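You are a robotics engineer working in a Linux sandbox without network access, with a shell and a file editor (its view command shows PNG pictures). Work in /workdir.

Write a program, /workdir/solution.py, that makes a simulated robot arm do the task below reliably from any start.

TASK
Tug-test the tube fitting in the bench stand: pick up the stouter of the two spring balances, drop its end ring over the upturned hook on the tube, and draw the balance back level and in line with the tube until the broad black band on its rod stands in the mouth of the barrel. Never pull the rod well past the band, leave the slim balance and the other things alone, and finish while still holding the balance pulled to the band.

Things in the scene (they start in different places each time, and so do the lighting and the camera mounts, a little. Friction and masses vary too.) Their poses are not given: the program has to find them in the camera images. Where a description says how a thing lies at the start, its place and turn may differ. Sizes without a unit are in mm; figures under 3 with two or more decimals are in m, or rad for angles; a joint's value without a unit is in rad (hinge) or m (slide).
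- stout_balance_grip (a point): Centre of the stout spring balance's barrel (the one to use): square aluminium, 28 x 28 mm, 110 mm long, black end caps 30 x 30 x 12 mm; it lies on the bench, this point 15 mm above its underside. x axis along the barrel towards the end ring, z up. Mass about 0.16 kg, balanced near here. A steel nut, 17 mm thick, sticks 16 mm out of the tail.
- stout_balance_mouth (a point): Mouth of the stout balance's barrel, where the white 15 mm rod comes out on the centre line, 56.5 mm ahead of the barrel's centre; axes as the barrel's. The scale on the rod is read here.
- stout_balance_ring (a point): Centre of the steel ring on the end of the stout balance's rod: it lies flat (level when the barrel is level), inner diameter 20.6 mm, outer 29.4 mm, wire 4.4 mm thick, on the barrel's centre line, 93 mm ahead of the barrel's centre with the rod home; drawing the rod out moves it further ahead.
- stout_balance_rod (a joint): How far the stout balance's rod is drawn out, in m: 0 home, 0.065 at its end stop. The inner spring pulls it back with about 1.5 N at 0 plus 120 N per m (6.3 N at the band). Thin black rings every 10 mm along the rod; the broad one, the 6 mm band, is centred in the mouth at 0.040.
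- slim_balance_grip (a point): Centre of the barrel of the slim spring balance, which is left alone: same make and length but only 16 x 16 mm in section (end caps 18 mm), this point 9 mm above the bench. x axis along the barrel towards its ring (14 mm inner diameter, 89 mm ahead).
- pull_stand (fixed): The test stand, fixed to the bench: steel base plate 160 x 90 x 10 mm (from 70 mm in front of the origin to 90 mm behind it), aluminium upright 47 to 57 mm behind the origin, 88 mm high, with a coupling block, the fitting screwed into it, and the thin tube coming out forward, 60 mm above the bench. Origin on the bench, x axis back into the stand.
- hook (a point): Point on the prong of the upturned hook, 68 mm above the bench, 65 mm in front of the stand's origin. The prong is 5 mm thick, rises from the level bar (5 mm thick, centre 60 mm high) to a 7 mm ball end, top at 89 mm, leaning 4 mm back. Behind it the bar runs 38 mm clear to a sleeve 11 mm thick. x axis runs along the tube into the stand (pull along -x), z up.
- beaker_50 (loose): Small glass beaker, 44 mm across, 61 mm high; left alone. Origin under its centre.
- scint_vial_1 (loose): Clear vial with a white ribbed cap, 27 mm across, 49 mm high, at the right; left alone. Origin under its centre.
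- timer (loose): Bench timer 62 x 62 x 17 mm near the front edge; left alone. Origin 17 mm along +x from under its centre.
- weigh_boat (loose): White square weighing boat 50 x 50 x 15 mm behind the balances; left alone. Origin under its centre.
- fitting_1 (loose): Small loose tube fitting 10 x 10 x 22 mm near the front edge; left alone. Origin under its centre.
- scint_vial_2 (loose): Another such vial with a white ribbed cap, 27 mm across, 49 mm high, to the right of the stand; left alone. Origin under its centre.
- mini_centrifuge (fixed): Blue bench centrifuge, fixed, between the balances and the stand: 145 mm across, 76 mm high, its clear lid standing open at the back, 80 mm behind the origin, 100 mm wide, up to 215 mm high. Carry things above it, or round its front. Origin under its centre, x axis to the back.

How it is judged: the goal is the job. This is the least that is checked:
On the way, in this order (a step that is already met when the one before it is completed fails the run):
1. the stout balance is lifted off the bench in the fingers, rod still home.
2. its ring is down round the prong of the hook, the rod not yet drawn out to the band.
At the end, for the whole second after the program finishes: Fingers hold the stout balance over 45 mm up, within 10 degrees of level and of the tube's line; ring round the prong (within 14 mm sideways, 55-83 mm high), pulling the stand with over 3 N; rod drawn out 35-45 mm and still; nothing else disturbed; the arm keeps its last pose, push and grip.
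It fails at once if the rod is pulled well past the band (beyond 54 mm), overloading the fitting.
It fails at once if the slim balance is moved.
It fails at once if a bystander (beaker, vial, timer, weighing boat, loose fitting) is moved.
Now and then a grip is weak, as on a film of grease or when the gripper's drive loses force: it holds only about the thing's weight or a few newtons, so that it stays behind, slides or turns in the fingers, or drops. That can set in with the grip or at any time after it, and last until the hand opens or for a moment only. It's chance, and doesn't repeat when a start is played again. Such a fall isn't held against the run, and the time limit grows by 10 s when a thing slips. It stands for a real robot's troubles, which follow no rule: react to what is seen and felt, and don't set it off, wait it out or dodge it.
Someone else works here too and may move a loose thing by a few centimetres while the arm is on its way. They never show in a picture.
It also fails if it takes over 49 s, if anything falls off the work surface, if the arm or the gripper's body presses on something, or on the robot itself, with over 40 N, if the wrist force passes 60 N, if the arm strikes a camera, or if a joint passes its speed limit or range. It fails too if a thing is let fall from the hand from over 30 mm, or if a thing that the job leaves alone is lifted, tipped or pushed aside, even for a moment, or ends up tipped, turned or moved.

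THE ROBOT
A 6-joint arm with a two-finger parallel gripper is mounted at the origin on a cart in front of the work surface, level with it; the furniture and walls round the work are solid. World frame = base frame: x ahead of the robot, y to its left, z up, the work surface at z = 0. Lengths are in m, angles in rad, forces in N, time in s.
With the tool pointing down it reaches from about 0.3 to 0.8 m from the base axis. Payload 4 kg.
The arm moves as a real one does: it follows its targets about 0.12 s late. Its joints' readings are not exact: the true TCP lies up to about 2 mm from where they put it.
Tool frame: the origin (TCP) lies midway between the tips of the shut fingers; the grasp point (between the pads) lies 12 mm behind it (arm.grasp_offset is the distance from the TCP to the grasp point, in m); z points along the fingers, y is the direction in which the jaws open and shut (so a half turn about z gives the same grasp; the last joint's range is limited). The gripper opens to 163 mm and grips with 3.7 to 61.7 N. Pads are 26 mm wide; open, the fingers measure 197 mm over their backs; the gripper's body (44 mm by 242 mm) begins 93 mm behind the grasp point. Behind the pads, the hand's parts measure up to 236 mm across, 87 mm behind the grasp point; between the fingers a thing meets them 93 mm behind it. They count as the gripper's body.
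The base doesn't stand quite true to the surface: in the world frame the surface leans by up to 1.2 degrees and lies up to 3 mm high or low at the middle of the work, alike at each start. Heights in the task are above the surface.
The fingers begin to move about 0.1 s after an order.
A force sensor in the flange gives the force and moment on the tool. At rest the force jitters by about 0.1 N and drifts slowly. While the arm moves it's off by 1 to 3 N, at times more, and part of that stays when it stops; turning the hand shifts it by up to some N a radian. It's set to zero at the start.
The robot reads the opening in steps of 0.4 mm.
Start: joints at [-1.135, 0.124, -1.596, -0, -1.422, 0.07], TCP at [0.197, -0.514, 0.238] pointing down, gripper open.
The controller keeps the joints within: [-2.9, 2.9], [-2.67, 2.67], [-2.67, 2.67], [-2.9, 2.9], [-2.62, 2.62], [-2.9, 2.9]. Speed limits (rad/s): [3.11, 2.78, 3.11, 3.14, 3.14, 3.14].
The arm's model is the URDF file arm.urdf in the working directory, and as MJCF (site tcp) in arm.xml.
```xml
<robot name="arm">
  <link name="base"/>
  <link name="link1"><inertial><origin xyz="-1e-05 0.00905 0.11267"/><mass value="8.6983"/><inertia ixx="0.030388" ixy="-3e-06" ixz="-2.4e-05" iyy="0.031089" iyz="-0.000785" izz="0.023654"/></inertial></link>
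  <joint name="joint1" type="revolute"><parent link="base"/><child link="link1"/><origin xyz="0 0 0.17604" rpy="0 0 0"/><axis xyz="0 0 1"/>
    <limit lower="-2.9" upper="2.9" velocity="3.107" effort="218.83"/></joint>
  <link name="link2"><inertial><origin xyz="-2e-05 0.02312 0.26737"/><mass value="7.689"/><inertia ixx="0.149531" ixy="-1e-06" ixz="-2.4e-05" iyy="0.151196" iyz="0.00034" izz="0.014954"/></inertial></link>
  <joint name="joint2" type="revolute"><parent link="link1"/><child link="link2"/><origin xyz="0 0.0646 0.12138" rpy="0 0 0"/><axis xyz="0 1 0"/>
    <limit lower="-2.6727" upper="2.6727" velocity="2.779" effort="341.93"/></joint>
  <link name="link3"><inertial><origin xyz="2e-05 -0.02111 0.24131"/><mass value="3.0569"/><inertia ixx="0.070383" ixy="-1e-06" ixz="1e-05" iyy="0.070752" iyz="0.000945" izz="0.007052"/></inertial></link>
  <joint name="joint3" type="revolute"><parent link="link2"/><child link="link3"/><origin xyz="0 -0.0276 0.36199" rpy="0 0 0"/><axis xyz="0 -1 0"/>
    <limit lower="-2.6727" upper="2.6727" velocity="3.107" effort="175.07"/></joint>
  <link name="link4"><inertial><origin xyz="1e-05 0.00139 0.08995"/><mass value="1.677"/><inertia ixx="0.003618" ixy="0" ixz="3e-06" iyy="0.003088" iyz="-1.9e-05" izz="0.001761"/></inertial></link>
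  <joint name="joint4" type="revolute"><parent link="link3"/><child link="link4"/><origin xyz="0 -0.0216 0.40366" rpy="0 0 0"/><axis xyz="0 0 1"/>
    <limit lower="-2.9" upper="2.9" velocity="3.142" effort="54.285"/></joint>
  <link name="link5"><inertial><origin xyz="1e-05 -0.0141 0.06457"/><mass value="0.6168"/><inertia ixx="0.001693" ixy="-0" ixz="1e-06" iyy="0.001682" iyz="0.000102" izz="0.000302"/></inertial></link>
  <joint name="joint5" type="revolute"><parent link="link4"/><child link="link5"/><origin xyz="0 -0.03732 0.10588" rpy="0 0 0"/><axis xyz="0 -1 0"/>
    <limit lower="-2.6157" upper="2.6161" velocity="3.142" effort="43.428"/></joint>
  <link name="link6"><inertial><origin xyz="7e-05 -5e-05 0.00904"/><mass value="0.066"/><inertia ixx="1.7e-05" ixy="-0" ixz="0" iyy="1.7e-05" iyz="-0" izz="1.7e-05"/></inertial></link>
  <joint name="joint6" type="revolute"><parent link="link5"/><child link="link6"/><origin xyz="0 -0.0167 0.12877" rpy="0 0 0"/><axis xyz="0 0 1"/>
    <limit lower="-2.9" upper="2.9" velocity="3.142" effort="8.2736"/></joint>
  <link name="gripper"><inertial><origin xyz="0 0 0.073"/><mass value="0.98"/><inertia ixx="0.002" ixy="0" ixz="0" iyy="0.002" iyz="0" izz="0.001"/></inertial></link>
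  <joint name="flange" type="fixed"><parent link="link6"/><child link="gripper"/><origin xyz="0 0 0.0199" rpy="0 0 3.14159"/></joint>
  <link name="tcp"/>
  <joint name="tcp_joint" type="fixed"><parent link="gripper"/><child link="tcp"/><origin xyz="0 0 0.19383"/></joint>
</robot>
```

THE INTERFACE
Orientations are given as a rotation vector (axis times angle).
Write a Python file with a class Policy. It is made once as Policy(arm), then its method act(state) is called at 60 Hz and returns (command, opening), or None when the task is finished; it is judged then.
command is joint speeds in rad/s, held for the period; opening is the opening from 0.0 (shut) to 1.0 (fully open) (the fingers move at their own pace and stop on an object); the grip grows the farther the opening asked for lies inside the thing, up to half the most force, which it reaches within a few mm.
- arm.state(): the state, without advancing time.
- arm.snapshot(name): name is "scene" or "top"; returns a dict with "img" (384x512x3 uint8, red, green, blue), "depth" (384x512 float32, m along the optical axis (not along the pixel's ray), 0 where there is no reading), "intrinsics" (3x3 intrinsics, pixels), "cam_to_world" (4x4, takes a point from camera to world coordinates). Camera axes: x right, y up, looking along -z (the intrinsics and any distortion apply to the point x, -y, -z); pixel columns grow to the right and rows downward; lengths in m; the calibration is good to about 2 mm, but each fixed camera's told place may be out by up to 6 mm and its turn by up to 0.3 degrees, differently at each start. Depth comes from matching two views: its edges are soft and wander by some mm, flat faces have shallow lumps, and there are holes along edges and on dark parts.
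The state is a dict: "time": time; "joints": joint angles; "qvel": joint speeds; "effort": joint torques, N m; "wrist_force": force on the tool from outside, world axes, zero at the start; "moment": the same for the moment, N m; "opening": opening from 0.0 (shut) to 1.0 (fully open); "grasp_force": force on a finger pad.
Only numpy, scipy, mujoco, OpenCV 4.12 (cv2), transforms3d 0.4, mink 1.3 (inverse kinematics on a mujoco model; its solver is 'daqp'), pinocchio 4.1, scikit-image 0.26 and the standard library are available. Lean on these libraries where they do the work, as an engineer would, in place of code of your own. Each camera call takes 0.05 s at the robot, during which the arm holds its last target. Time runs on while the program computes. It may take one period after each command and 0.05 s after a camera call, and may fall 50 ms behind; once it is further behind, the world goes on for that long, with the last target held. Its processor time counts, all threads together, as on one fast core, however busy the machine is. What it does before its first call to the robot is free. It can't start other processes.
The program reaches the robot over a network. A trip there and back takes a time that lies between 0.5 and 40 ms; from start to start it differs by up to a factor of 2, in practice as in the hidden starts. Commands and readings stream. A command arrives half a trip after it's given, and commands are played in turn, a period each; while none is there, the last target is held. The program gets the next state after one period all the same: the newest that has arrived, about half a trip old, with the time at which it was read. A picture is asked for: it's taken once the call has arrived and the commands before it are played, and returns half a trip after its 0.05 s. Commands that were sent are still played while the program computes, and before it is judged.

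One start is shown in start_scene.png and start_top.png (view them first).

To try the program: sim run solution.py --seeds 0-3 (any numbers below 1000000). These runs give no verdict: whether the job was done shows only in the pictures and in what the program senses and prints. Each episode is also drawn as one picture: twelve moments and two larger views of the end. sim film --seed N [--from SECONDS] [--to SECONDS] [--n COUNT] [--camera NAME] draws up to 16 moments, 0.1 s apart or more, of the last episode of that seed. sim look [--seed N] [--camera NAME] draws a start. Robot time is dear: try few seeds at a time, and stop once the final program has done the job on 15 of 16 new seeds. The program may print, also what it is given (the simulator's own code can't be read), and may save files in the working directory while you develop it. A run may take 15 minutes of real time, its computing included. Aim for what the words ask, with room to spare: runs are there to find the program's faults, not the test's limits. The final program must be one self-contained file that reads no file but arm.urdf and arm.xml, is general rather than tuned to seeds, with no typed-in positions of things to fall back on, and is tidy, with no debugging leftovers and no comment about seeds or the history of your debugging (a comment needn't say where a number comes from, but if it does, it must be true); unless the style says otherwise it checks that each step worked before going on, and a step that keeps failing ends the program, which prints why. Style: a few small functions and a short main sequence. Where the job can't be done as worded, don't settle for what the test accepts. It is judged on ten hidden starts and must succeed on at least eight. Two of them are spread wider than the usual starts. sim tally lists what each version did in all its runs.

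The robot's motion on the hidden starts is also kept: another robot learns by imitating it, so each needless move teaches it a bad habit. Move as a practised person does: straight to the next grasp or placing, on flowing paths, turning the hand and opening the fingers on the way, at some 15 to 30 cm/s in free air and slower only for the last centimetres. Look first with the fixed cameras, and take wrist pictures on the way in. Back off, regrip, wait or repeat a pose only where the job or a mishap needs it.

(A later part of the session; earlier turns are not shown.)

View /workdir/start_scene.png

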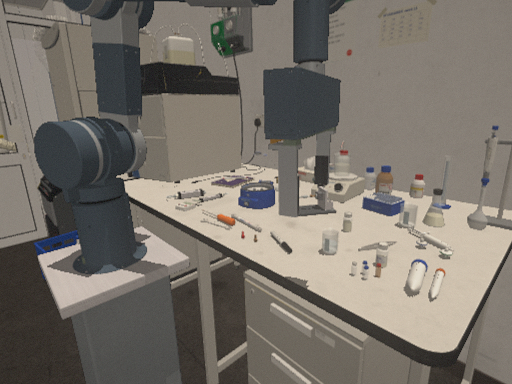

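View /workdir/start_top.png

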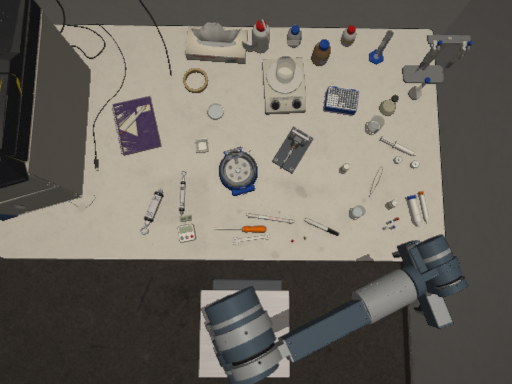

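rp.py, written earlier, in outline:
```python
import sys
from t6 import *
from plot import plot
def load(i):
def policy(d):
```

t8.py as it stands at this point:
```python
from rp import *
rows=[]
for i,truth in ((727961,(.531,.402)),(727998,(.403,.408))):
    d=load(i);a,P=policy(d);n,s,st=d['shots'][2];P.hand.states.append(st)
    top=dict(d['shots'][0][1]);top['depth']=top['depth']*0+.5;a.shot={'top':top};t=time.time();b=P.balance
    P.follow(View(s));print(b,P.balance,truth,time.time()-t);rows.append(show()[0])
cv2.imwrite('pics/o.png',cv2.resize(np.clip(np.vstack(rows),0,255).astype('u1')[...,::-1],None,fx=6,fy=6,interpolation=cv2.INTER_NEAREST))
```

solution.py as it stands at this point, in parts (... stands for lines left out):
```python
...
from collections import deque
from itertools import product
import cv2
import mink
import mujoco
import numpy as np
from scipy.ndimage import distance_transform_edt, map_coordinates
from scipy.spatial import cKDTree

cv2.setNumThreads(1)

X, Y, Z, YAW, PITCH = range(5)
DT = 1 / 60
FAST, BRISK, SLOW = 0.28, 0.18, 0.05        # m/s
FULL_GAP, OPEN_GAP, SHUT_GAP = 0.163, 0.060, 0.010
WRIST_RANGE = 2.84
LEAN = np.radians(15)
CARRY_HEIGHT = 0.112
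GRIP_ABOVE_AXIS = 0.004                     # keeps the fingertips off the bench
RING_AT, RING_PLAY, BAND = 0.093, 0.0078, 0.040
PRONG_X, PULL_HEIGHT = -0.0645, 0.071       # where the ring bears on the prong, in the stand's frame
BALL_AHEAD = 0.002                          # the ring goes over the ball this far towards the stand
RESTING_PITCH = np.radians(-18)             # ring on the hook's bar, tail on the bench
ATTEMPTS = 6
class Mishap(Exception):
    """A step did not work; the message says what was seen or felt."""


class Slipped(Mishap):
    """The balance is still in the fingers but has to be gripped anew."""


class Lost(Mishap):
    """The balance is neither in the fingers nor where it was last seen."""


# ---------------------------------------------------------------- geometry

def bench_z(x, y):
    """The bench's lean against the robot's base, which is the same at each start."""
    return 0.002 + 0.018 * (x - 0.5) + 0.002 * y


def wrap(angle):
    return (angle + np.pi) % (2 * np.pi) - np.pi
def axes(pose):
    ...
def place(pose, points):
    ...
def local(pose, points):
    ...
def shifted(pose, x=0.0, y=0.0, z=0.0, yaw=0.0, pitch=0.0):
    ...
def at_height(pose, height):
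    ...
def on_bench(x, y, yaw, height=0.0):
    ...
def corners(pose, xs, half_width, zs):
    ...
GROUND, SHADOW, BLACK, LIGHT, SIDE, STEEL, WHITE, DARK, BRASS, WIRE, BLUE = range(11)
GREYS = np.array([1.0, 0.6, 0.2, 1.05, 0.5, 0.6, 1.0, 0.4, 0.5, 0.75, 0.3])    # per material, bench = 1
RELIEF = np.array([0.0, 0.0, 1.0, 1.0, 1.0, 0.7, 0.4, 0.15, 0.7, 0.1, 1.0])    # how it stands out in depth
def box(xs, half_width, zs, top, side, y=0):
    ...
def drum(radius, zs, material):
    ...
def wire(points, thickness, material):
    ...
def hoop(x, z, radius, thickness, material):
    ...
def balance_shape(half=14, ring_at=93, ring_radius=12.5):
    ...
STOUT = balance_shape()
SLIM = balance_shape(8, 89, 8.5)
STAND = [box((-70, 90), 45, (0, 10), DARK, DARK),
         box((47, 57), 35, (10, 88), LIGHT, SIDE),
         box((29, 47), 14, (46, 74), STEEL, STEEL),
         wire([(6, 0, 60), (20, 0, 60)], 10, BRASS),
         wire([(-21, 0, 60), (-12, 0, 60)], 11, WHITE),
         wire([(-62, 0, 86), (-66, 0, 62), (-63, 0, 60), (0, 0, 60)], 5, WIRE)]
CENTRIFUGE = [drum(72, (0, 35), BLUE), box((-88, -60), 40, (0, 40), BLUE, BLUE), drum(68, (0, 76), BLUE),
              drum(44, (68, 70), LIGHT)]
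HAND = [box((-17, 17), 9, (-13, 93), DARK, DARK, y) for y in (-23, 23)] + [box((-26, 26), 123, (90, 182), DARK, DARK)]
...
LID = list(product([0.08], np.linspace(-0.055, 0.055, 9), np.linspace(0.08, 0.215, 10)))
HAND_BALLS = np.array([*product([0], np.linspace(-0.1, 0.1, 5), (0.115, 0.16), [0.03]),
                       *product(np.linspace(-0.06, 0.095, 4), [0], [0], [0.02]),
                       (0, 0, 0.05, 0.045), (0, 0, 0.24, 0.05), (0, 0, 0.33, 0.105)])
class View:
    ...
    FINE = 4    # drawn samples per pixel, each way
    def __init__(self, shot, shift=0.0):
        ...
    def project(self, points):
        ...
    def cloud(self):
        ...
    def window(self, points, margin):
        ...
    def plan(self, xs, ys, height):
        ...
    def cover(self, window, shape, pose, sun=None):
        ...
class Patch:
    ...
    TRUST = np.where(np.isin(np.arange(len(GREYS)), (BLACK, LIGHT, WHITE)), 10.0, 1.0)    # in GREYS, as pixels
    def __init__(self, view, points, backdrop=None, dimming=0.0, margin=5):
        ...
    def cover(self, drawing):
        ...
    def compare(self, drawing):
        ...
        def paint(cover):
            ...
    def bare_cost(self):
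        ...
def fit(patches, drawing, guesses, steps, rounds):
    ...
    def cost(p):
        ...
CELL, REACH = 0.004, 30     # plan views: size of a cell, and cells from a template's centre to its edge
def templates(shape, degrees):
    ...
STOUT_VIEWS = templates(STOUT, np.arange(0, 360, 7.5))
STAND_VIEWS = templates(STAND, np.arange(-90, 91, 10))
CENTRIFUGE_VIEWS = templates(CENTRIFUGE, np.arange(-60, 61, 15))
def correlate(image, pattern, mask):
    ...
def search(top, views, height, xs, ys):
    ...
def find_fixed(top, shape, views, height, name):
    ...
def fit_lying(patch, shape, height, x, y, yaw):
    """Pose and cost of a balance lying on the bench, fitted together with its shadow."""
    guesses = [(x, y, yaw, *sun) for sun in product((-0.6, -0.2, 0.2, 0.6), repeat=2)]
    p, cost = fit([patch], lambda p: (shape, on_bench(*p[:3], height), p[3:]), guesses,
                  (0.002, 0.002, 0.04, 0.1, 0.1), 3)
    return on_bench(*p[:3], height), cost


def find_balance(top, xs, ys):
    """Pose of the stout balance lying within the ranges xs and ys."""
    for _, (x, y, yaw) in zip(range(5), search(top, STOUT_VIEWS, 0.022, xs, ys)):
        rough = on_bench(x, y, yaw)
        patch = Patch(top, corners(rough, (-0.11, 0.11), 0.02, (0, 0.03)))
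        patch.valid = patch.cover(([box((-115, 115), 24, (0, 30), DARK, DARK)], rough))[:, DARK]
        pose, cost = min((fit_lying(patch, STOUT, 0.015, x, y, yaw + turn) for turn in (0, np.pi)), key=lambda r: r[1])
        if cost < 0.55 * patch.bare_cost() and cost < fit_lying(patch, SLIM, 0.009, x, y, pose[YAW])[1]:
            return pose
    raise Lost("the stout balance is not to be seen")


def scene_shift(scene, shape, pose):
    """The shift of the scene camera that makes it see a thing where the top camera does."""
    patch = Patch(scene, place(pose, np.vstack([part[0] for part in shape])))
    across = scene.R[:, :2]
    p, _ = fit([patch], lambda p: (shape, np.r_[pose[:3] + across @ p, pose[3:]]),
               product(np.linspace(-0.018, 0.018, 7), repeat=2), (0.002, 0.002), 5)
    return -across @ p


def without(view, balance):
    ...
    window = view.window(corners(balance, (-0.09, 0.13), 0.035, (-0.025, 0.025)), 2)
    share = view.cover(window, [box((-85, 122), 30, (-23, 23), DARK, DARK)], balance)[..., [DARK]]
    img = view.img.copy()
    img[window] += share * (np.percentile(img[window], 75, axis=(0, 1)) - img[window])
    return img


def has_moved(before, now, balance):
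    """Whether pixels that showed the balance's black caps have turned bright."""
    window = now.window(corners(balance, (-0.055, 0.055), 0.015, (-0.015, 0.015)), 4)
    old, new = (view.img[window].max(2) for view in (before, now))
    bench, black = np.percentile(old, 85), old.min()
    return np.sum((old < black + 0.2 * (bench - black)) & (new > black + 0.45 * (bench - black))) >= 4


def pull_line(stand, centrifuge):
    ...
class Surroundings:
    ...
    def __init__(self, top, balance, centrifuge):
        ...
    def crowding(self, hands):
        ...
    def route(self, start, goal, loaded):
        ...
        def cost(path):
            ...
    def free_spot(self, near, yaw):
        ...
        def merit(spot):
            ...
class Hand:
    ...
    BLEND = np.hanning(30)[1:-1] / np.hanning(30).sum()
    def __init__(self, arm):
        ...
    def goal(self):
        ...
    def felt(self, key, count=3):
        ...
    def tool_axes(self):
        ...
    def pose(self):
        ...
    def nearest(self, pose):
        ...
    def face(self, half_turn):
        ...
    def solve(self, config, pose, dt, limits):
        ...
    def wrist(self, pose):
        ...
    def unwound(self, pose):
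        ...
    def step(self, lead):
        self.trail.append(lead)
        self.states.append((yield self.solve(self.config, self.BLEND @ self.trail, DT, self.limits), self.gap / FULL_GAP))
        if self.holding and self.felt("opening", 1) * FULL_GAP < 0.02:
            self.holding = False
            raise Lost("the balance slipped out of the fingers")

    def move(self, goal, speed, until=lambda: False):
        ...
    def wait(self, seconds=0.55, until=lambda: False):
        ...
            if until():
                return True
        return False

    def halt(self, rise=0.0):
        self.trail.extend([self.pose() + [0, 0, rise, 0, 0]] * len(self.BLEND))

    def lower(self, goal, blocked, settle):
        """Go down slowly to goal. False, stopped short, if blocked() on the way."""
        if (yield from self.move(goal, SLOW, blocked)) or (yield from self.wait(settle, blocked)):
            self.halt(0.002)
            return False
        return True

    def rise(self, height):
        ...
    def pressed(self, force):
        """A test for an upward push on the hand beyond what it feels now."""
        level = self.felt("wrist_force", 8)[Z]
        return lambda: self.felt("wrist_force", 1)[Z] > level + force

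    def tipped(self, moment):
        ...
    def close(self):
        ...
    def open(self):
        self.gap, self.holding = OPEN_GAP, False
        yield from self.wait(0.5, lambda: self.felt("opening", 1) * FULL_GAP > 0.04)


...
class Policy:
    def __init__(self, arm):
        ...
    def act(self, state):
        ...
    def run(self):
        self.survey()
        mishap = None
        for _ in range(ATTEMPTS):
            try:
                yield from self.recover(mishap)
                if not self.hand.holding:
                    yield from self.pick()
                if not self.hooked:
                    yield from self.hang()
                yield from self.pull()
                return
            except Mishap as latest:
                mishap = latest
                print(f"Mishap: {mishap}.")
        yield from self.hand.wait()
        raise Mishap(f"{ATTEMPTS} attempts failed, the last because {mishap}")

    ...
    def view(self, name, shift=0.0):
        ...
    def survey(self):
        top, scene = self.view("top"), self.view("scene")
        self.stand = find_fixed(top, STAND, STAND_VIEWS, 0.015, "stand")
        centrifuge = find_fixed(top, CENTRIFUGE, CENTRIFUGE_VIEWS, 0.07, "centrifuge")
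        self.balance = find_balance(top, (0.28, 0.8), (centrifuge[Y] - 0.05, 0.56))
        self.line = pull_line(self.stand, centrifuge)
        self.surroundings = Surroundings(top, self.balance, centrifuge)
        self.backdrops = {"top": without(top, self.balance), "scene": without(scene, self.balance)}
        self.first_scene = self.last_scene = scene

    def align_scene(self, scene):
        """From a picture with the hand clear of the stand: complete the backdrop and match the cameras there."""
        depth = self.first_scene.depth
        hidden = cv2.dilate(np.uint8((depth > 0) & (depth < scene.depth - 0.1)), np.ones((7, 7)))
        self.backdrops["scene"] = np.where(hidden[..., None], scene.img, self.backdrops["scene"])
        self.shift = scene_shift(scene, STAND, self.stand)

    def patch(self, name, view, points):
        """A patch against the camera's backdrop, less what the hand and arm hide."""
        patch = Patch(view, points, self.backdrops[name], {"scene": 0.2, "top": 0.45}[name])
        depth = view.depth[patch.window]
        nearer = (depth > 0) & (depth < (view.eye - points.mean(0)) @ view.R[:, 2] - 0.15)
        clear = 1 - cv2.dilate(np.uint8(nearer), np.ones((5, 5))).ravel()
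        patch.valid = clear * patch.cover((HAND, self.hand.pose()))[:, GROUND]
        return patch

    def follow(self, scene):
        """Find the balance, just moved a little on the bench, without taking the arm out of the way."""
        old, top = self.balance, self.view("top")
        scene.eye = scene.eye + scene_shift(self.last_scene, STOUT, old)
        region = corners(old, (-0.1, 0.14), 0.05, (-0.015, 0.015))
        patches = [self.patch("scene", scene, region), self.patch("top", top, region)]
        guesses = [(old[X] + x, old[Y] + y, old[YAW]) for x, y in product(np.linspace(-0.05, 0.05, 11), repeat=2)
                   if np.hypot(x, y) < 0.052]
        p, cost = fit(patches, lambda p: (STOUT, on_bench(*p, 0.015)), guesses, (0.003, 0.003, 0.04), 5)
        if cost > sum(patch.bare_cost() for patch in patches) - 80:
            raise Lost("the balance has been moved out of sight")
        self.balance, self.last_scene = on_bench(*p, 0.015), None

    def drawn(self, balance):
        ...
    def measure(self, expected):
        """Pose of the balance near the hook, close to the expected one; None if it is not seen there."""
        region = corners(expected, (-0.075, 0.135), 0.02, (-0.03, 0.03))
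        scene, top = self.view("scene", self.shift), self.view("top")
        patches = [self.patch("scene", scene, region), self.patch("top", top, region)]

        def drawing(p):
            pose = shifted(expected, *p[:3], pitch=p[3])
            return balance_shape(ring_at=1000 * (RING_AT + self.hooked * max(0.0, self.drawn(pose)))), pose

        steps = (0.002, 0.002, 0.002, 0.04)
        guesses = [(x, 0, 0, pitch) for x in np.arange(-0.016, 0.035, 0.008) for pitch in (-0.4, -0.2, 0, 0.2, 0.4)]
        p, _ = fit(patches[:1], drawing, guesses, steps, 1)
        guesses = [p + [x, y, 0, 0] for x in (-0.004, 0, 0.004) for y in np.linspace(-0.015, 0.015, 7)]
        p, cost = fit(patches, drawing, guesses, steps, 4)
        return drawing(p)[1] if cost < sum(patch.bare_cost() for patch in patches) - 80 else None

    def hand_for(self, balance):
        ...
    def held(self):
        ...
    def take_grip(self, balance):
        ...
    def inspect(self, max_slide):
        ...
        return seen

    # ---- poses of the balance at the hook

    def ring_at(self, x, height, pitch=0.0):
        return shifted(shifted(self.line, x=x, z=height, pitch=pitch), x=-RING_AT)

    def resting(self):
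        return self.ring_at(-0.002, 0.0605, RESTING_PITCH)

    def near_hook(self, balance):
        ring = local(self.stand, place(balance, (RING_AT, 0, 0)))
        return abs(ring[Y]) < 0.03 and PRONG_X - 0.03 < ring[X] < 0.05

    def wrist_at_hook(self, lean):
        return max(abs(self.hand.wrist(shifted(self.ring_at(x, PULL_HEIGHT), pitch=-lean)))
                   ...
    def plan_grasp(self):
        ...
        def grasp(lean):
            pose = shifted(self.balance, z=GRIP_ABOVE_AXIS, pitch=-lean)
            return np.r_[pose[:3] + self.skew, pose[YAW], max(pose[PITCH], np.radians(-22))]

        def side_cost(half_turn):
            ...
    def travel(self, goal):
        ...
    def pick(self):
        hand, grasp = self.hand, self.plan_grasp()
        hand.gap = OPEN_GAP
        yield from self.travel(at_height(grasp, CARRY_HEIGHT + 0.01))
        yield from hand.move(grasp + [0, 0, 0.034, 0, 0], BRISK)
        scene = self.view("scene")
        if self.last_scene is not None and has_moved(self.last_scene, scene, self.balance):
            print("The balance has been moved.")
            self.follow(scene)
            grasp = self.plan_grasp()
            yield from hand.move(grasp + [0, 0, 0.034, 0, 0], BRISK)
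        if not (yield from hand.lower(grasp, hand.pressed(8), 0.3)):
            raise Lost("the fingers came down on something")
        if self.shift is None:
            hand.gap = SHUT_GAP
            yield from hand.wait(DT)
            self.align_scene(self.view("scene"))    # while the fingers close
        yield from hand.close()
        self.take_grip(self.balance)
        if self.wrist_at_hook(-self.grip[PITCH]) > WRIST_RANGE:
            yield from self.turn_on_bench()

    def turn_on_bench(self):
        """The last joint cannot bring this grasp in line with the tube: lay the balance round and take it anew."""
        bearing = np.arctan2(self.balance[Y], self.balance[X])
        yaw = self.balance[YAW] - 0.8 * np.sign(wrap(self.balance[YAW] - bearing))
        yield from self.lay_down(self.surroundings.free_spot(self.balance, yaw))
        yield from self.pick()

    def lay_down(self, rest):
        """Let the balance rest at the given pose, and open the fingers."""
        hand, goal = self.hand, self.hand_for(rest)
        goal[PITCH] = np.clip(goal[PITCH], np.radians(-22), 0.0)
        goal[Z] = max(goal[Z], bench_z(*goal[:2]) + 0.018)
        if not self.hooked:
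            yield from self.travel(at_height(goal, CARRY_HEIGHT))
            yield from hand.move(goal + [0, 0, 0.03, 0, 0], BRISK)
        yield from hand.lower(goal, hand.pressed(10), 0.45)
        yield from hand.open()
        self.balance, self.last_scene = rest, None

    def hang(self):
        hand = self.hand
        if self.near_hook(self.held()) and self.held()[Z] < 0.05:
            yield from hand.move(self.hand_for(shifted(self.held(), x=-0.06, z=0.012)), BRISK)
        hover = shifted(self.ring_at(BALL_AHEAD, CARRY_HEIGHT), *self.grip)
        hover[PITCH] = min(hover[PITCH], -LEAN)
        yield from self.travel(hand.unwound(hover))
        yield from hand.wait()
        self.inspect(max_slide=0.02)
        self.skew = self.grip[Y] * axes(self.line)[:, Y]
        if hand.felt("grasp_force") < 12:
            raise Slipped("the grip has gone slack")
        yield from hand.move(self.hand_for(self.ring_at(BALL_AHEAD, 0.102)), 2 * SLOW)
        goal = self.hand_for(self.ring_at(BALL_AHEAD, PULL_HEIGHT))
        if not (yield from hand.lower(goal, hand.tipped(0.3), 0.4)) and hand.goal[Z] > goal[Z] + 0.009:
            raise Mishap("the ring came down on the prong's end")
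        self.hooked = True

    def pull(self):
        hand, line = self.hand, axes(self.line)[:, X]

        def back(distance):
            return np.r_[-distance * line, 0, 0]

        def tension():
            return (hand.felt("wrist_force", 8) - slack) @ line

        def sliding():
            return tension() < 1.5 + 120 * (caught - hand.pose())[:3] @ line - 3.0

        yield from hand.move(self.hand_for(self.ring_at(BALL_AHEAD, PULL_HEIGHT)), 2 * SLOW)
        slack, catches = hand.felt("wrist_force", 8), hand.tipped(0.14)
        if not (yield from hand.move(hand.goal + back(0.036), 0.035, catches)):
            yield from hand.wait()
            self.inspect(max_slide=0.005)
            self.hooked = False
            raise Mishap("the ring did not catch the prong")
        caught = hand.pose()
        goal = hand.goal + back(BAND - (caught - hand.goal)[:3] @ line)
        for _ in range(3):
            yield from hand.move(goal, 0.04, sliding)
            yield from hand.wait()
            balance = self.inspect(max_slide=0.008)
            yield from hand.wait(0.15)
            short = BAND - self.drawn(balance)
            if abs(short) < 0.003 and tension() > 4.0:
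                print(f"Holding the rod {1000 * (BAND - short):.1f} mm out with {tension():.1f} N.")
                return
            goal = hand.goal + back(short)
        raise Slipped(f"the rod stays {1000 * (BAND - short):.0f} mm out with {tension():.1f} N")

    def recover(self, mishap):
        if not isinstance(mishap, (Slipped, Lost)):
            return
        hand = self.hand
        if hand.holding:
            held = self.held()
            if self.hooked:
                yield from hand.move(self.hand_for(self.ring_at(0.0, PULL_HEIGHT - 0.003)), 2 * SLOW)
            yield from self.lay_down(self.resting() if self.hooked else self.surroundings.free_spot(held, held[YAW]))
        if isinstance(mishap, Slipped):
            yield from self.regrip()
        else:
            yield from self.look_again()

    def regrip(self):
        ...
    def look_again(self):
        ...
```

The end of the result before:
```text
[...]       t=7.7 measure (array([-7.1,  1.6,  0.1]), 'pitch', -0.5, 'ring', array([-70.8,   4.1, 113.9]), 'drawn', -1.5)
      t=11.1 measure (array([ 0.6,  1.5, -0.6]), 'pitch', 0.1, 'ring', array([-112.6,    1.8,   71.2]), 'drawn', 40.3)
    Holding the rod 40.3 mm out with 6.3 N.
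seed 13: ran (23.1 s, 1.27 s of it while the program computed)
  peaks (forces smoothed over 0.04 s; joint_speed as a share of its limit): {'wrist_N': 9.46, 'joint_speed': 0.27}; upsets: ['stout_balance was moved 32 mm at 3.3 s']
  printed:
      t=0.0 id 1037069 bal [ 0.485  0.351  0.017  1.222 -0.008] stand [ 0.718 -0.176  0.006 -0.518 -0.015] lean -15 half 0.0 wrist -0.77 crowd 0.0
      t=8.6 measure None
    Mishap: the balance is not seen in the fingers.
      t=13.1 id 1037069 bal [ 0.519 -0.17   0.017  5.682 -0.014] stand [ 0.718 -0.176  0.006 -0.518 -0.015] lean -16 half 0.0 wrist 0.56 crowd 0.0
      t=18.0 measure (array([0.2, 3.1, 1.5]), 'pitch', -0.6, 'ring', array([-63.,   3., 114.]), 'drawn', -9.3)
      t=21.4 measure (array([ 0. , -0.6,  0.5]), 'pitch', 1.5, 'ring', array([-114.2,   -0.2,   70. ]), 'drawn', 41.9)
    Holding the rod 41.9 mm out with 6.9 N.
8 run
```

```bash
cd /workdir; cat > t9.py <<'E'
from rp import *
rows=[]
for f in sorted(glob.glob('data/r*.pkl')):
    d=pickle.load(open(f,'rb'));a,P=policy(d);now=View(d['shots'][2][1]);before=P.first_scene;b=P.balance
    w=now.window(corners(b,(-.055,.055),.015,(-.015,.015)),4);old,new=(v.img[w].max(2) for v in (before,now))
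    bench,black=np.percentile(old,85),old.min();o,n=(old-black)/(bench-black),(new-black)/(bench-black)
    print(f,round(bench),round(black),(o<.2).sum(),((o<.2)&(n>.45)).sum(),((o<.3)&(n-o>.25)).sum(),((o<.4)&(n-o>.15)).sum(),((o<.35)&(n-o>.1)).sum())
    p=now.project(b[:3]).astype(int);s=np.s_[p[1]-14:p[1]+14,p[0]-24:p[0]+24]
    im=cv2.resize(np.hstack([before.img[s],now.img[s]]).astype('u1')[...,::-1],None,fx=6,fy=6,interpolation=cv2.INTER_NEAREST);cv2.putText(im,f[6:],(0,15),0,.5,(0,0,255));rows.append(im)
while len(rows)%3:rows.append(rows[0]*0)
cv2.imwrite('pics/o.png',np.vstack([np.hstack(rows[i:i+3]) for i in range(0,len(rows),3)]))
E
python3 t9.py
```

View /workdir/pics/o.png

```text
data/r1018440.pkl 184 63 25 0 0 0 0
data/r1021076.pkl 147 36 14 0 0 0 0
data/r1023009.pkl 200 30 18 0 0 0 0
data/r1037069.pkl 193 26 29 2 4 10 14
data/r727895.pkl 232 20 29 0 0 0 0
data/r727961.pkl 195 30 18 17 21 31 29
The centrifuge is in the fingers' way: pulling 4.5 deg off the tube's line.
data/r727997.pkl 213 55 43 0 0 0 0
data/r727998.pkl 205 27 21 13 24 33 32
data/r939895.pkl 205 27 21 13 25 33 32
The centrifuge is in the fingers' way: pulling 4.5 deg off the tube's line.
data/r939923.pkl 213 55 43 0 0 0 0
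data/r940052.pkl 195 30 18 17 21 32 29
data/r993743.pkl 208 43 22 0 0 0 0
data/r993771.pkl 220 62 26 0 1 4 6
data/r993779.pkl 226 42 11 6 11 19 19
data/r993803.pkl 224 55 33 0 0 0 0
```

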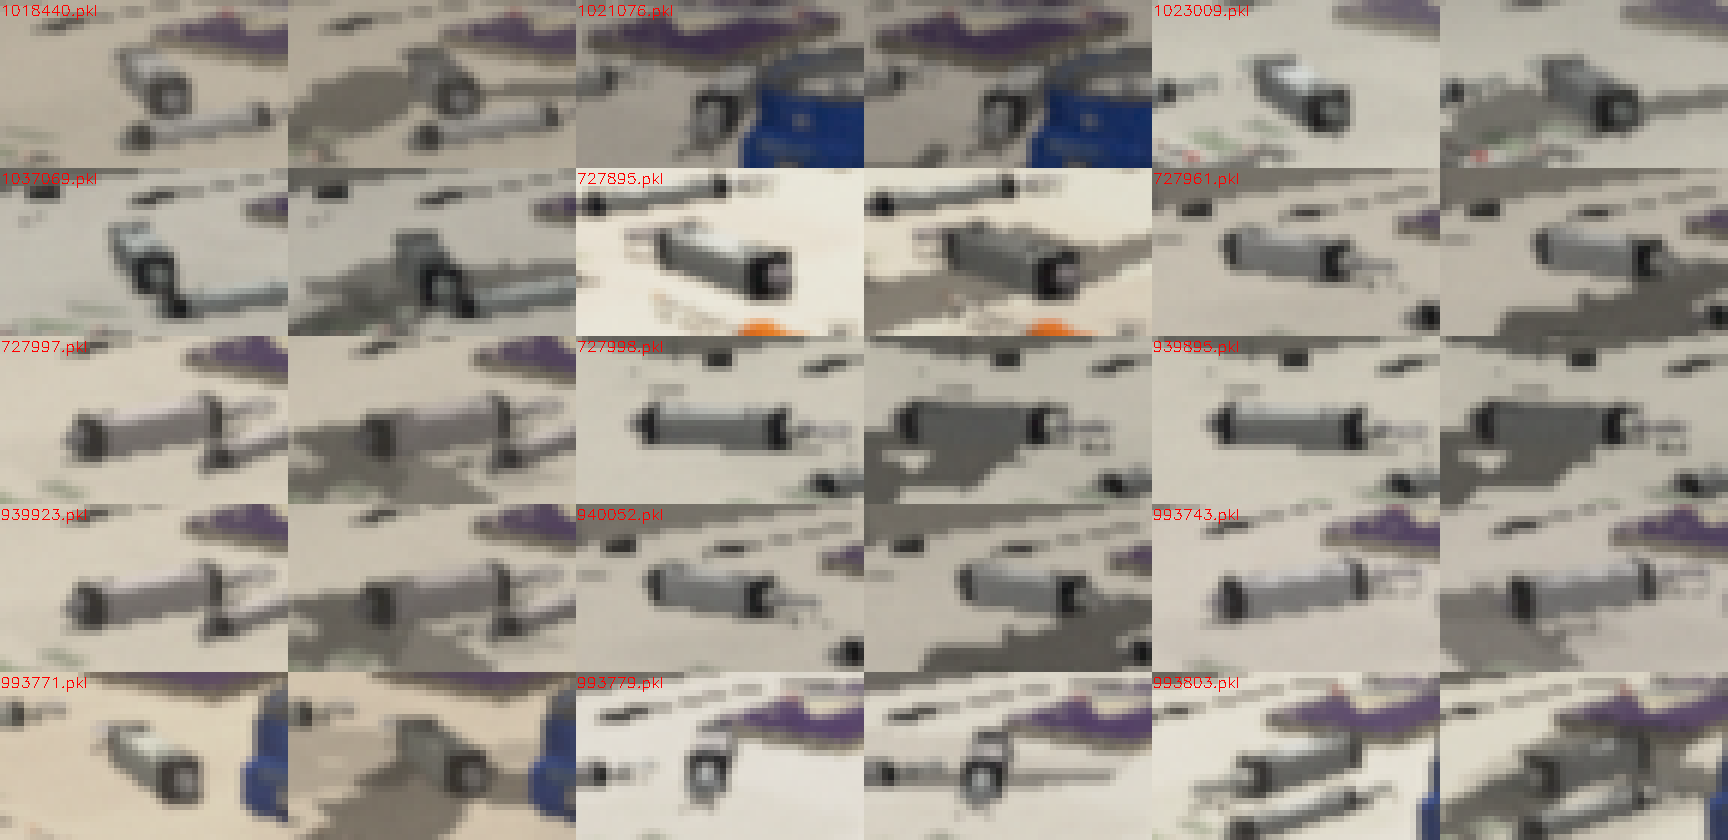

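```bash
cd /workdir; python3 - <<'E'
s=open('solution.py').read()
s=s.replace("return np.sum((old < black + 0.2 * (bench - black)) & (new > black + 0.45 * (bench - black))) >= 4","return np.sum((old < black + 0.35 * (bench - black)) & (new > old + 0.1 * (bench - black))) >= 2")
s=s.replace("pixels that showed the balance's black caps have turned bright.","pixels that showed the balance's dark parts have brightened; the hand's shadow only darkens.")
s=s.replace('def patch(self, name, view, points):','def patch(self, name, view, points, dimming):').replace(', {"scene": 0.2, "top": 0.45}[name])',', dimming)')
s=s.replace('''        patches = [self.patch("scene", scene, region), self.patch("top", top, region)]
        guesses''','''        patches = [self.patch("scene", scene, region, DIM), self.patch("top", top, region, 0.45)]
        guesses''').replace('''[self.patch("scene", scene, region), self.patch("top", top, region)]''','''[self.patch("scene", scene, region, 0.2), self.patch("top", top, region, 0.45)]''')
open('solution.py','w').write(s)
E
cat > t8.py <<'E'
from rp import *
T={727961:(.531,.402),727998:(.403,.408),993779:(.553,.337),993771:16,1037069:32,1018440:0,1021076:0,1023009:0,727895:0,939923:0,993743:0,993803:0}
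for i,truth in T.items():
    d=load(i);a,P=policy(d);n,s,st=d['shots'][2];P.hand.states.append(st)
    top=dict(d['shots'][0][1]);top['depth']=top['depth']*0+.5;a.shot={'top':top};b=P.balance;o=[]
    for S.DIM in (.2,.35,.5,.6):
        P.balance=b;P.last_scene=P.first_scene
        try:P.follow(View(s));ok=''
        except Lost:ok='LOST'
        Pp,dr,(p,c)=spy.last;ref=b[:2] if np.isscalar(truth) else truth
        o.append(f'{np.round((p[:2]-ref)*1000)} {np.degrees(p[2]-b[3]):.0f}d g{Pp[0].bare_cost()-c:.0f}{ok}')
    print(i,truth,'yaw',round(b[3],1),*o,sep=' | ')
for i,tm in ((993771,3.1),(993779,3.7),(1037069,3.3),(939895,3.4),(940052,3.9)):
    d=load(i);a,P=policy(d);t,ps=track(d,P);k=np.searchsorted(t,tm);print(np.linalg.norm(ps[k,:3]-P.balance[:3]),d['shots'][2][2]['time']-tm)
E
python3 t8.py
```

```text
727961 | (0.531, 0.402) | yaw | 5.1 | [-3. -5.] -1d g282 | [-3. -6.] -2d g136 | [1. 2.] -1d g79LOST | [1. 2.] -1d g60LOST
727998 | (0.403, 0.408) | yaw | 5.5 | [-4. -8.] 5d g486 | [-5. -9.] 4d g327 | [ 1. -2.] 3d g144 | [ 1. -2.] 3d g115
993779 | (0.553, 0.337) | yaw | 4.0 | [ 1. -1.] -1d g172 | [ 1. -1.] -1d g101 | [ 1. -1.] -1d g55LOST | [ 1. -1.] -1d g43LOST
993771 | 16 | yaw | 1.3 | [7. 8.] 1d g354 | [8. 8.] 0d g224 | [8. 8.] 0d g101 | [8. 8.] 0d g79LOST
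1037069 | 32 | yaw | 1.2 | [-20. -30.] 1d g265 | [-19. -30.] 1d g197 | [-20. -30.] 1d g106 | [-20. -30.] 1d g76LOST
1018440 | 0 | yaw | 1.2 | [0. 0.] -0d g154 | [ 0. -0.] -0d g62LOST | [ 0. -0.] -0d g23LOST | [ 0. -0.] -0d g20LOST
1021076 | 0 | yaw | 3.8 | [-10.  16.] 1d g132 | [-10.  16.] 1d g69LOST | [-10.  16.] 1d g34LOST | [-10.  16.] 1d g24LOST
1023009 | 0 | yaw | 1.4 | [-0. -0.] 0d g337 | [-0.  0.] 0d g208 | [-0.  0.] 0d g105 | [-0.  0.] 0d g77LOST
727895 | 0 | yaw | 1.6 | [ 1. -0.] 3d g627 | [ 1. -0.] 3d g444 | [ 1. -0.] 3d g236 | [ 1. -0.] 3d g181
The centrifuge is in the fingers' way: pulling 4.5 deg off the tube's line.
939923 | 0 | yaw | 6.2 | [-1. -1.] -1d g465 | [-1. -1.] -1d g259 | [-1. -1.] -1d g131 | [-1. -1.] -1d g104
993743 | 0 | yaw | 6.1 | [-1. -1.] 1d g332 | [-1. -1.] 1d g145 | [-1. -1.] 1d g88 | [-1. -1.] 1d g68LOST
993803 | 0 | yaw | 3.3 | [ 0. -2.] -4d g515 | [ 0. -2.] -3d g384 | [ 0. -2.] -3d g183 | [ 0. -2.] -3d g134
0.19273257720011255 0.6000000000000001
0.2046615612432525 0.6666999999999996
0.2851582736308091 0.9916999999999998
0.2889673099037432 1.0000000000000004
0.20012974912886133 0.6583000000000001
```

```bash
cd /workdir; python3 - <<'E'
s=open('solution.py').read()
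def rep(a,b,n=1):
    global s
    assert s.count(a)>=1,a
    s=s.replace(a,b)
rep('''def scene_shift(scene, shape, pose):
    """The shift of the scene camera that makes it see a thing where the top camera does."""''','''def scene_shift(scene, shape, pose, near=None):
    """The shift of the scene camera that makes it see a thing where the top camera does."""''')
rep('''    p, _ = fit([patch], lambda p: (shape, np.r_[pose[:3] + across @ p, pose[3:]]),
               product(np.linspace(-0.018, 0.018, 7), repeat=2), (0.002, 0.002), 5)
''','''    guesses = product(np.linspace(-0.018, 0.018, 7), repeat=2) if near is None else [-near @ across]
    p, _ = fit([patch], lambda p: (shape, np.r_[pose[:3] + across @ p, pose[3:]]), guesses, (0.002, 0.002), 5)
''')
rep('''        old, top = self.balance, self.view("top")
        scene.eye = scene.eye + scene_shift(self.last_scene, STOUT, old)
''','''        (before, old), top = self.sighting, self.view("top")
        if self.shift is None:
            self.align_scene(scene)
        scene.eye = scene.eye + scene_shift(before, STOUT, old, self.shift)
''')
rep("region, DIM)","region, 0.5)")
rep('''- 80:
            raise Lost("the balance has been moved out of sight")
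        self.balance, self.last_scene = on_bench(*p, 0.015), None''','''- 20:
            raise Lost("the balance has been moved out of sight")
        self.balance = on_bench(*p, 0.015)''')
rep("        self.first_scene = self.last_scene = scene\n","        self.first_scene, self.sighting = scene, (scene, self.balance)\n")
rep("def has_moved(before, now, balance):","def has_moved(before, balance, now):")
rep("if self.last_scene is not None and has_moved(self.last_scene, scene, self.balance):","if self.sighting and has_moved(*self.sighting, scene):")
rep("self.balance, self.last_scene = rest, None","self.balance, self.sighting = rest, None")
rep('''        steps = (0.002, 0.002, 0.002, 0.04)
''','''        sideways = 0.0 if self.hooked else 1.0      # on the hook it is known, and the wrist may hide it
        steps = (0.002, 0.002 * sideways, 0.002, 0.04)
''')
rep("for y in np.linspace(-0.015, 0.015, 7)]","for y in set(sideways * np.linspace(-0.015, 0.015, 7))]")
rep("np.arange(-0.016, 0.035, 0.008)","np.linspace(-0.032, 0.04, 10)")
rep('''class Lost(Mishap):
    """The balance is neither in the fingers nor where it was last seen."""
''','''class Lost(Mishap):
    """The balance is not where it was thought to be."""


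class Dropped(Lost):
    """The balance has slid out of the fingers."""
''')
rep('raise Lost("the balance slipped out of the fingers")','raise Dropped("the balance slid out of the fingers")')
rep('''    def lower(self, goal, blocked, settle):
        """Go down slowly to goal.''','''    def creep(self, goal, blocked, settle):
        """Go slowly to goal.''')
rep("hand.lower(","hand.creep(")
rep('''        """A test for an upward push on the hand beyond what it feels now."""
        level = self.felt("wrist_force", 8)[Z]
        return lambda: self.felt("wrist_force", 1)[Z] > level + force''','''        """A test for a force on the wrist beyond what it feels now."""
        level = self.felt("wrist_force", 8)
        return lambda: np.linalg.norm(self.felt("wrist_force", 1) - level) > force''')
rep("hand.pressed(8)","hand.pressed(9)")
rep('''                if not self.hooked:
                    yield from self.hang()
''','''                yield from self.level() if self.hooked else self.hang()
''')
rep('''        yield from self.lay_down(self.surroundings.free_spot(self.balance, yaw))
        yield from self.pick()
''','''        spot = self.surroundings.free_spot(self.balance, yaw)
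        yield from self.travel(at_height(self.hand_for(spot), CARRY_HEIGHT))
        yield from self.hand.move(self.hand_for(spot) + [0, 0, 0.03, 0, 0], BRISK)
        yield from self.lay_down(spot)
        yield from self.pick()
''')
rep('''        if not self.hooked:
            yield from self.travel(at_height(goal, CARRY_HEIGHT))
            yield from hand.move(goal + [0, 0, 0.03, 0, 0], BRISK)
        yield from hand.creep(goal, hand.pressed(10), 0.45)
''','''        yield from hand.creep(goal, hand.pressed(12), 0.45)
''')
rep("goal[PITCH] = np.clip(goal[PITCH], np.radians(-22), 0.0)","goal[PITCH] = np.clip(goal[PITCH], -MAX_LEAN, 0.0)")
rep("max(pose[PITCH], np.radians(-22))","max(pose[PITCH], -MAX_LEAN)")
rep("LEAN = np.radians(15)\n","LEAN, MAX_LEAN = np.radians([15, 22])       # more would fold the elbow to its limit at a near stand\n")
rep("self.inspect(max_slide=0.02)","self.inspect(max_slide=0.027)")
rep('''        yield from hand.move(self.hand_for(self.ring_at(BALL_AHEAD, PULL_HEIGHT)), 2 * SLOW)
        slack,''','''        slack,''')
rep('''    def pull(self):''','''    def level(self):
        """Raise the tail of a balance whose ring is already on the hook."""
        hand = self.hand
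        yield from hand.creep(self.hand_for(self.ring_at(BALL_AHEAD, PULL_HEIGHT)), hand.pressed(12), 0.55)
        self.inspect(max_slide=0.027)
        yield from hand.creep(self.hand_for(self.ring_at(BALL_AHEAD, PULL_HEIGHT)), hand.pressed(12), 0.55)

    def pull(self):''')
rep('''        goal = hand.goal + back(BAND - (caught - hand.goal)[:3] @ line)
''','''        travel = min(BAND, BAND + 0.004 - self.drawn(self.held()))
        goal = hand.goal + back(travel - (caught - hand.goal)[:3] @ line)
''')
a=s.index("    def recover(self");
s=s[:a]+'''    # ---- after a mishap

    def recover(self, mishap):
        hand = self.hand
        if isinstance(mishap, Slipped):
            yield from self.let_go()
            yield from self.regrip()
        elif isinstance(mishap, Lost):
            above_it = not self.hooked and np.linalg.norm((hand.pose() - self.balance)[:2]) < 0.025
            if hand.holding:
                yield from self.let_go()
            if not (isinstance(mishap, Dropped) and above_it):
                yield from self.look_again()

    def let_go(self):
        """Rest the balance on the bench, leaving its ring on the hook if it is there."""
        hand = self.hand
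        if self.hooked:
            yield from hand.creep(self.hand_for(self.ring_at(0.0, PULL_HEIGHT - 0.003)), hand.pressed(14), 0.0)
            rest = self.ring_at(-0.002, 0.0605, RESTING_PITCH)
        else:
            rest = self.surroundings.free_spot(self.held(), self.line[YAW])
            yield from self.travel(np.r_[at_height(self.hand_for(rest), CARRY_HEIGHT)[:4], hand.goal[PITCH]])
        yield from self.lay_down(rest)

    def regrip(self):
        """Slide the open fingers back to the middle of the resting barrel and close them."""
        hand, goal = self.hand, shifted(self.balance, 0.0, self.grip[Y], GRIP_ABOVE_AXIS, pitch=-LEAN)
        goal[PITCH] = max(goal[PITCH], -MAX_LEAN)
        yield from hand.creep(hand.nearest(goal), hand.pressed(12), 0.35)
        yield from hand.close()
        self.take_grip(self.balance)

    def look_again(self):
        """Swing the arm out of the top camera's way and find the balance."""
        hand, here = self.hand, self.hand.pose()
        hand.gap, self.hooked = OPEN_GAP, False
        bearing = max(np.arctan2(here[Y], here[X]) - 0.75, -1.2)
        aside = np.array([0.45 * np.cos(bearing), 0.45 * np.sin(bearing), 0.18, hand.goal[YAW], 0.0])
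        aside[YAW] += bearing - np.arctan2(here[Y], here[X])
        yield from self.travel(aside)
        yield from hand.wait(0.45)
        top, scene = self.view("top"), self.view("scene")
        self.balance = find_balance(top, (0.28, 0.8), (-0.45, 0.56), self.backdrops["top"])
        self.sighting = scene, self.balance
        if self.near_hook(self.balance):
            seen = self.measure(shifted(self.balance, z=0.01, pitch=RESTING_PITCH / 2))
            if seen is not None and seen[PITCH] < 0.6 * RESTING_PITCH:
                self.balance, self.hooked, self.sighting = seen, True, None
'''
rep('''    def resting(self):
        return self.ring_at(-0.002, 0.0605, RESTING_PITCH)

''','')
rep("def find_balance(top, xs, ys):","def find_balance(top, xs, ys, backdrop=None):")
rep("corners(rough, (-0.11, 0.11), 0.02, (0, 0.03)))","corners(rough, (-0.11, 0.11), 0.02, (0, 0.03)), backdrop)")
rep('''        self.gap, self.holding = OPEN_GAP, False
        yield from self.wait(0.5, lambda: self.felt("opening", 1) * FULL_GAP > 0.04)''','''        self.gap, self.holding = EASED_GAP, False
        yield from self.wait(0.5, lambda: self.felt("opening", 1) * FULL_GAP > EASED_GAP - 0.004)''')
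rep("FULL_GAP, OPEN_GAP, SHUT_GAP = 0.163, 0.060, 0.010","FULL_GAP, OPEN_GAP, EASED_GAP, SHUT_GAP = 0.163, 0.060, 0.044, 0.010")
open('solution.py','w').write(s)
E
sed -i 's/P.balance=b;P.last_scene=P.first_scene/P.balance=b/; s/for S.DIM in (.2,.35,.5,.6)/for _ in (0,)/; /^for i,tm/,$d' t8.py; python3 t8.py
cat > inj.py <<'E'

_Q=Policy
class Policy(_Q):
    fired=None;over=False;phase=''
    def pull(s):
        s.phase='pull';s.t0=s.now();yield from super().pull();s.phase=''
    def hang(s):
        s.phase='hang';s.t0=s.now();yield from super().hang();s.phase=''
    def plan_grasp(s):
        g=super().plan_grasp()
        if MODE=='land' and s.fired is None: s.fired=1;s.over=True;s.sighting=None;g=shifted(g,y=-.03)
        return g
    def act(s,st):
        r=super().act(st)
        if r is None or s.over or MODE=='land': return r
        ph,dt,gap=dict(slack=('pull',.5,.0279),carry=('hang',1.7,.036),hookdrop=('pull',1.1,.036),behind=('hang',0,.034),tilt=('hang',.8,.0279))[MODE]
        if s.fired is None and s.phase==ph and s.now()-s.t0>=dt: s.fired=s.now();print('  inject',MODE,s.fired)
        if s.fired is not None:
            if s.hand.gap>.03 or (gap>.03 and s.now()-s.fired>(.5 if MODE=='behind' else .3)): s.over=True
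            else: return r[0],gap/FULL_GAP
        return r
E
mk(){ (cat solution.py rec.py; echo "MODE='$1'"; cat inj.py) > dev_$1.py; }
mk slack; mk land; sim run dev_slack.py --seeds 5| grep -v drawn,; sim run dev_land.py --seeds 6 | grep -v drawn,
```

```text
727961 | (0.531, 0.402) | yaw | 5.1 | [1. 3.] -1d g79
727998 | (0.403, 0.408) | yaw | 5.5 | [ 1. -2.] 3d g144
993779 | (0.553, 0.337) | yaw | 4.0 | [2. 1.] -1d g55
993771 | 16 | yaw | 1.3 | [2. 2.] 0d g98
1037069 | 32 | yaw | 1.2 | [-20. -30.] 1d g106
1018440 | 0 | yaw | 1.2 | [0. 0.] -0d g23
1021076 | 0 | yaw | 3.8 | [-1.  0.] 1d g35
1023009 | 0 | yaw | 1.4 | [-0. -0.] 0d g104
727895 | 0 | yaw | 1.6 | [ 1. -0.] 3d g236
The centrifuge is in the fingers' way: pulling 4.5 deg off the tube's line.
939923 | 0 | yaw | 6.2 | [-2. -1.] -1d g132
993743 | 0 | yaw | 6.1 | [-1. -1.] 1d g89
993803 | 0 | yaw | 3.3 | [ 0. -2.] -3d g184
seed 5: ran (12.05 s, 0.69 s of it while the program computed)
  peaks (forces smoothed over 0.04 s; joint_speed as a share of its limit): {'wrist_N': 6.48, 'joint_speed': 0.58}
  printed:
      t=0.0 id 1275353 bal [ 0.437  0.138  0.016  1.616 -0.001] stand [ 0.632 -0.209  0.004 -0.508 -0.015] lean -15 half 0.0 wrist -1.62 crowd 0.0
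      t=7.1 measure (array([-0.2, -0.9,  0.8]), 'pitch', 0.8, 'ring', array([-64.2,   1.9, 111.9]), 'drawn', -8.1)
      inject slack 8.9917
      t=10.4 measure (array([ 0.9,  0. , -1.7]), 'pitch', -0.6, 'ring', array([-110.3,    0.3,   71.3]), 'drawn', 38.0)
    Holding the rod 38.0 mm out with 6.6 N.
1 run
seed 6: ran (18.08 s, 1.06 s of it while the program computed)
  peaks (forces smoothed over 0.04 s; joint_speed as a share of its limit): {'wrist_N': 33.61, 'joint_speed': 0.27}
  printed:
      t=0.0 id 1303341 bal [ 0.52   0.308  0.018  6.058 -0.017] stand [ 0.632 -0.175  0.004 -0.46  -0.015] lean -16 half 0.0 wrist 1.16 crowd 0.0
    Mishap: the fingers came down on something.
      t=6.8 id 1303341 bal [ 0.521  0.309  0.018  6.052 -0.017] stand [ 0.632 -0.175  0.004 -0.46  -0.015] lean -16 half 0.0 wrist 1.17 crowd 0.0
      t=13.0 measure (array([ 1.3, -2.8, -0.5]), 'pitch', 0.6, 'ring', array([-62.3,  -1.7, 111.5]), 'drawn', -10.0)
      t=16.4 measure (array([ 1.5, -0. ,  0.4]), 'pitch', -0.4, 'ring', array([-111.8,    0.2,   73. ]), 'drawn', 39.4)
    Holding the rod 39.4 mm out with 6.9 N.
1 run
```

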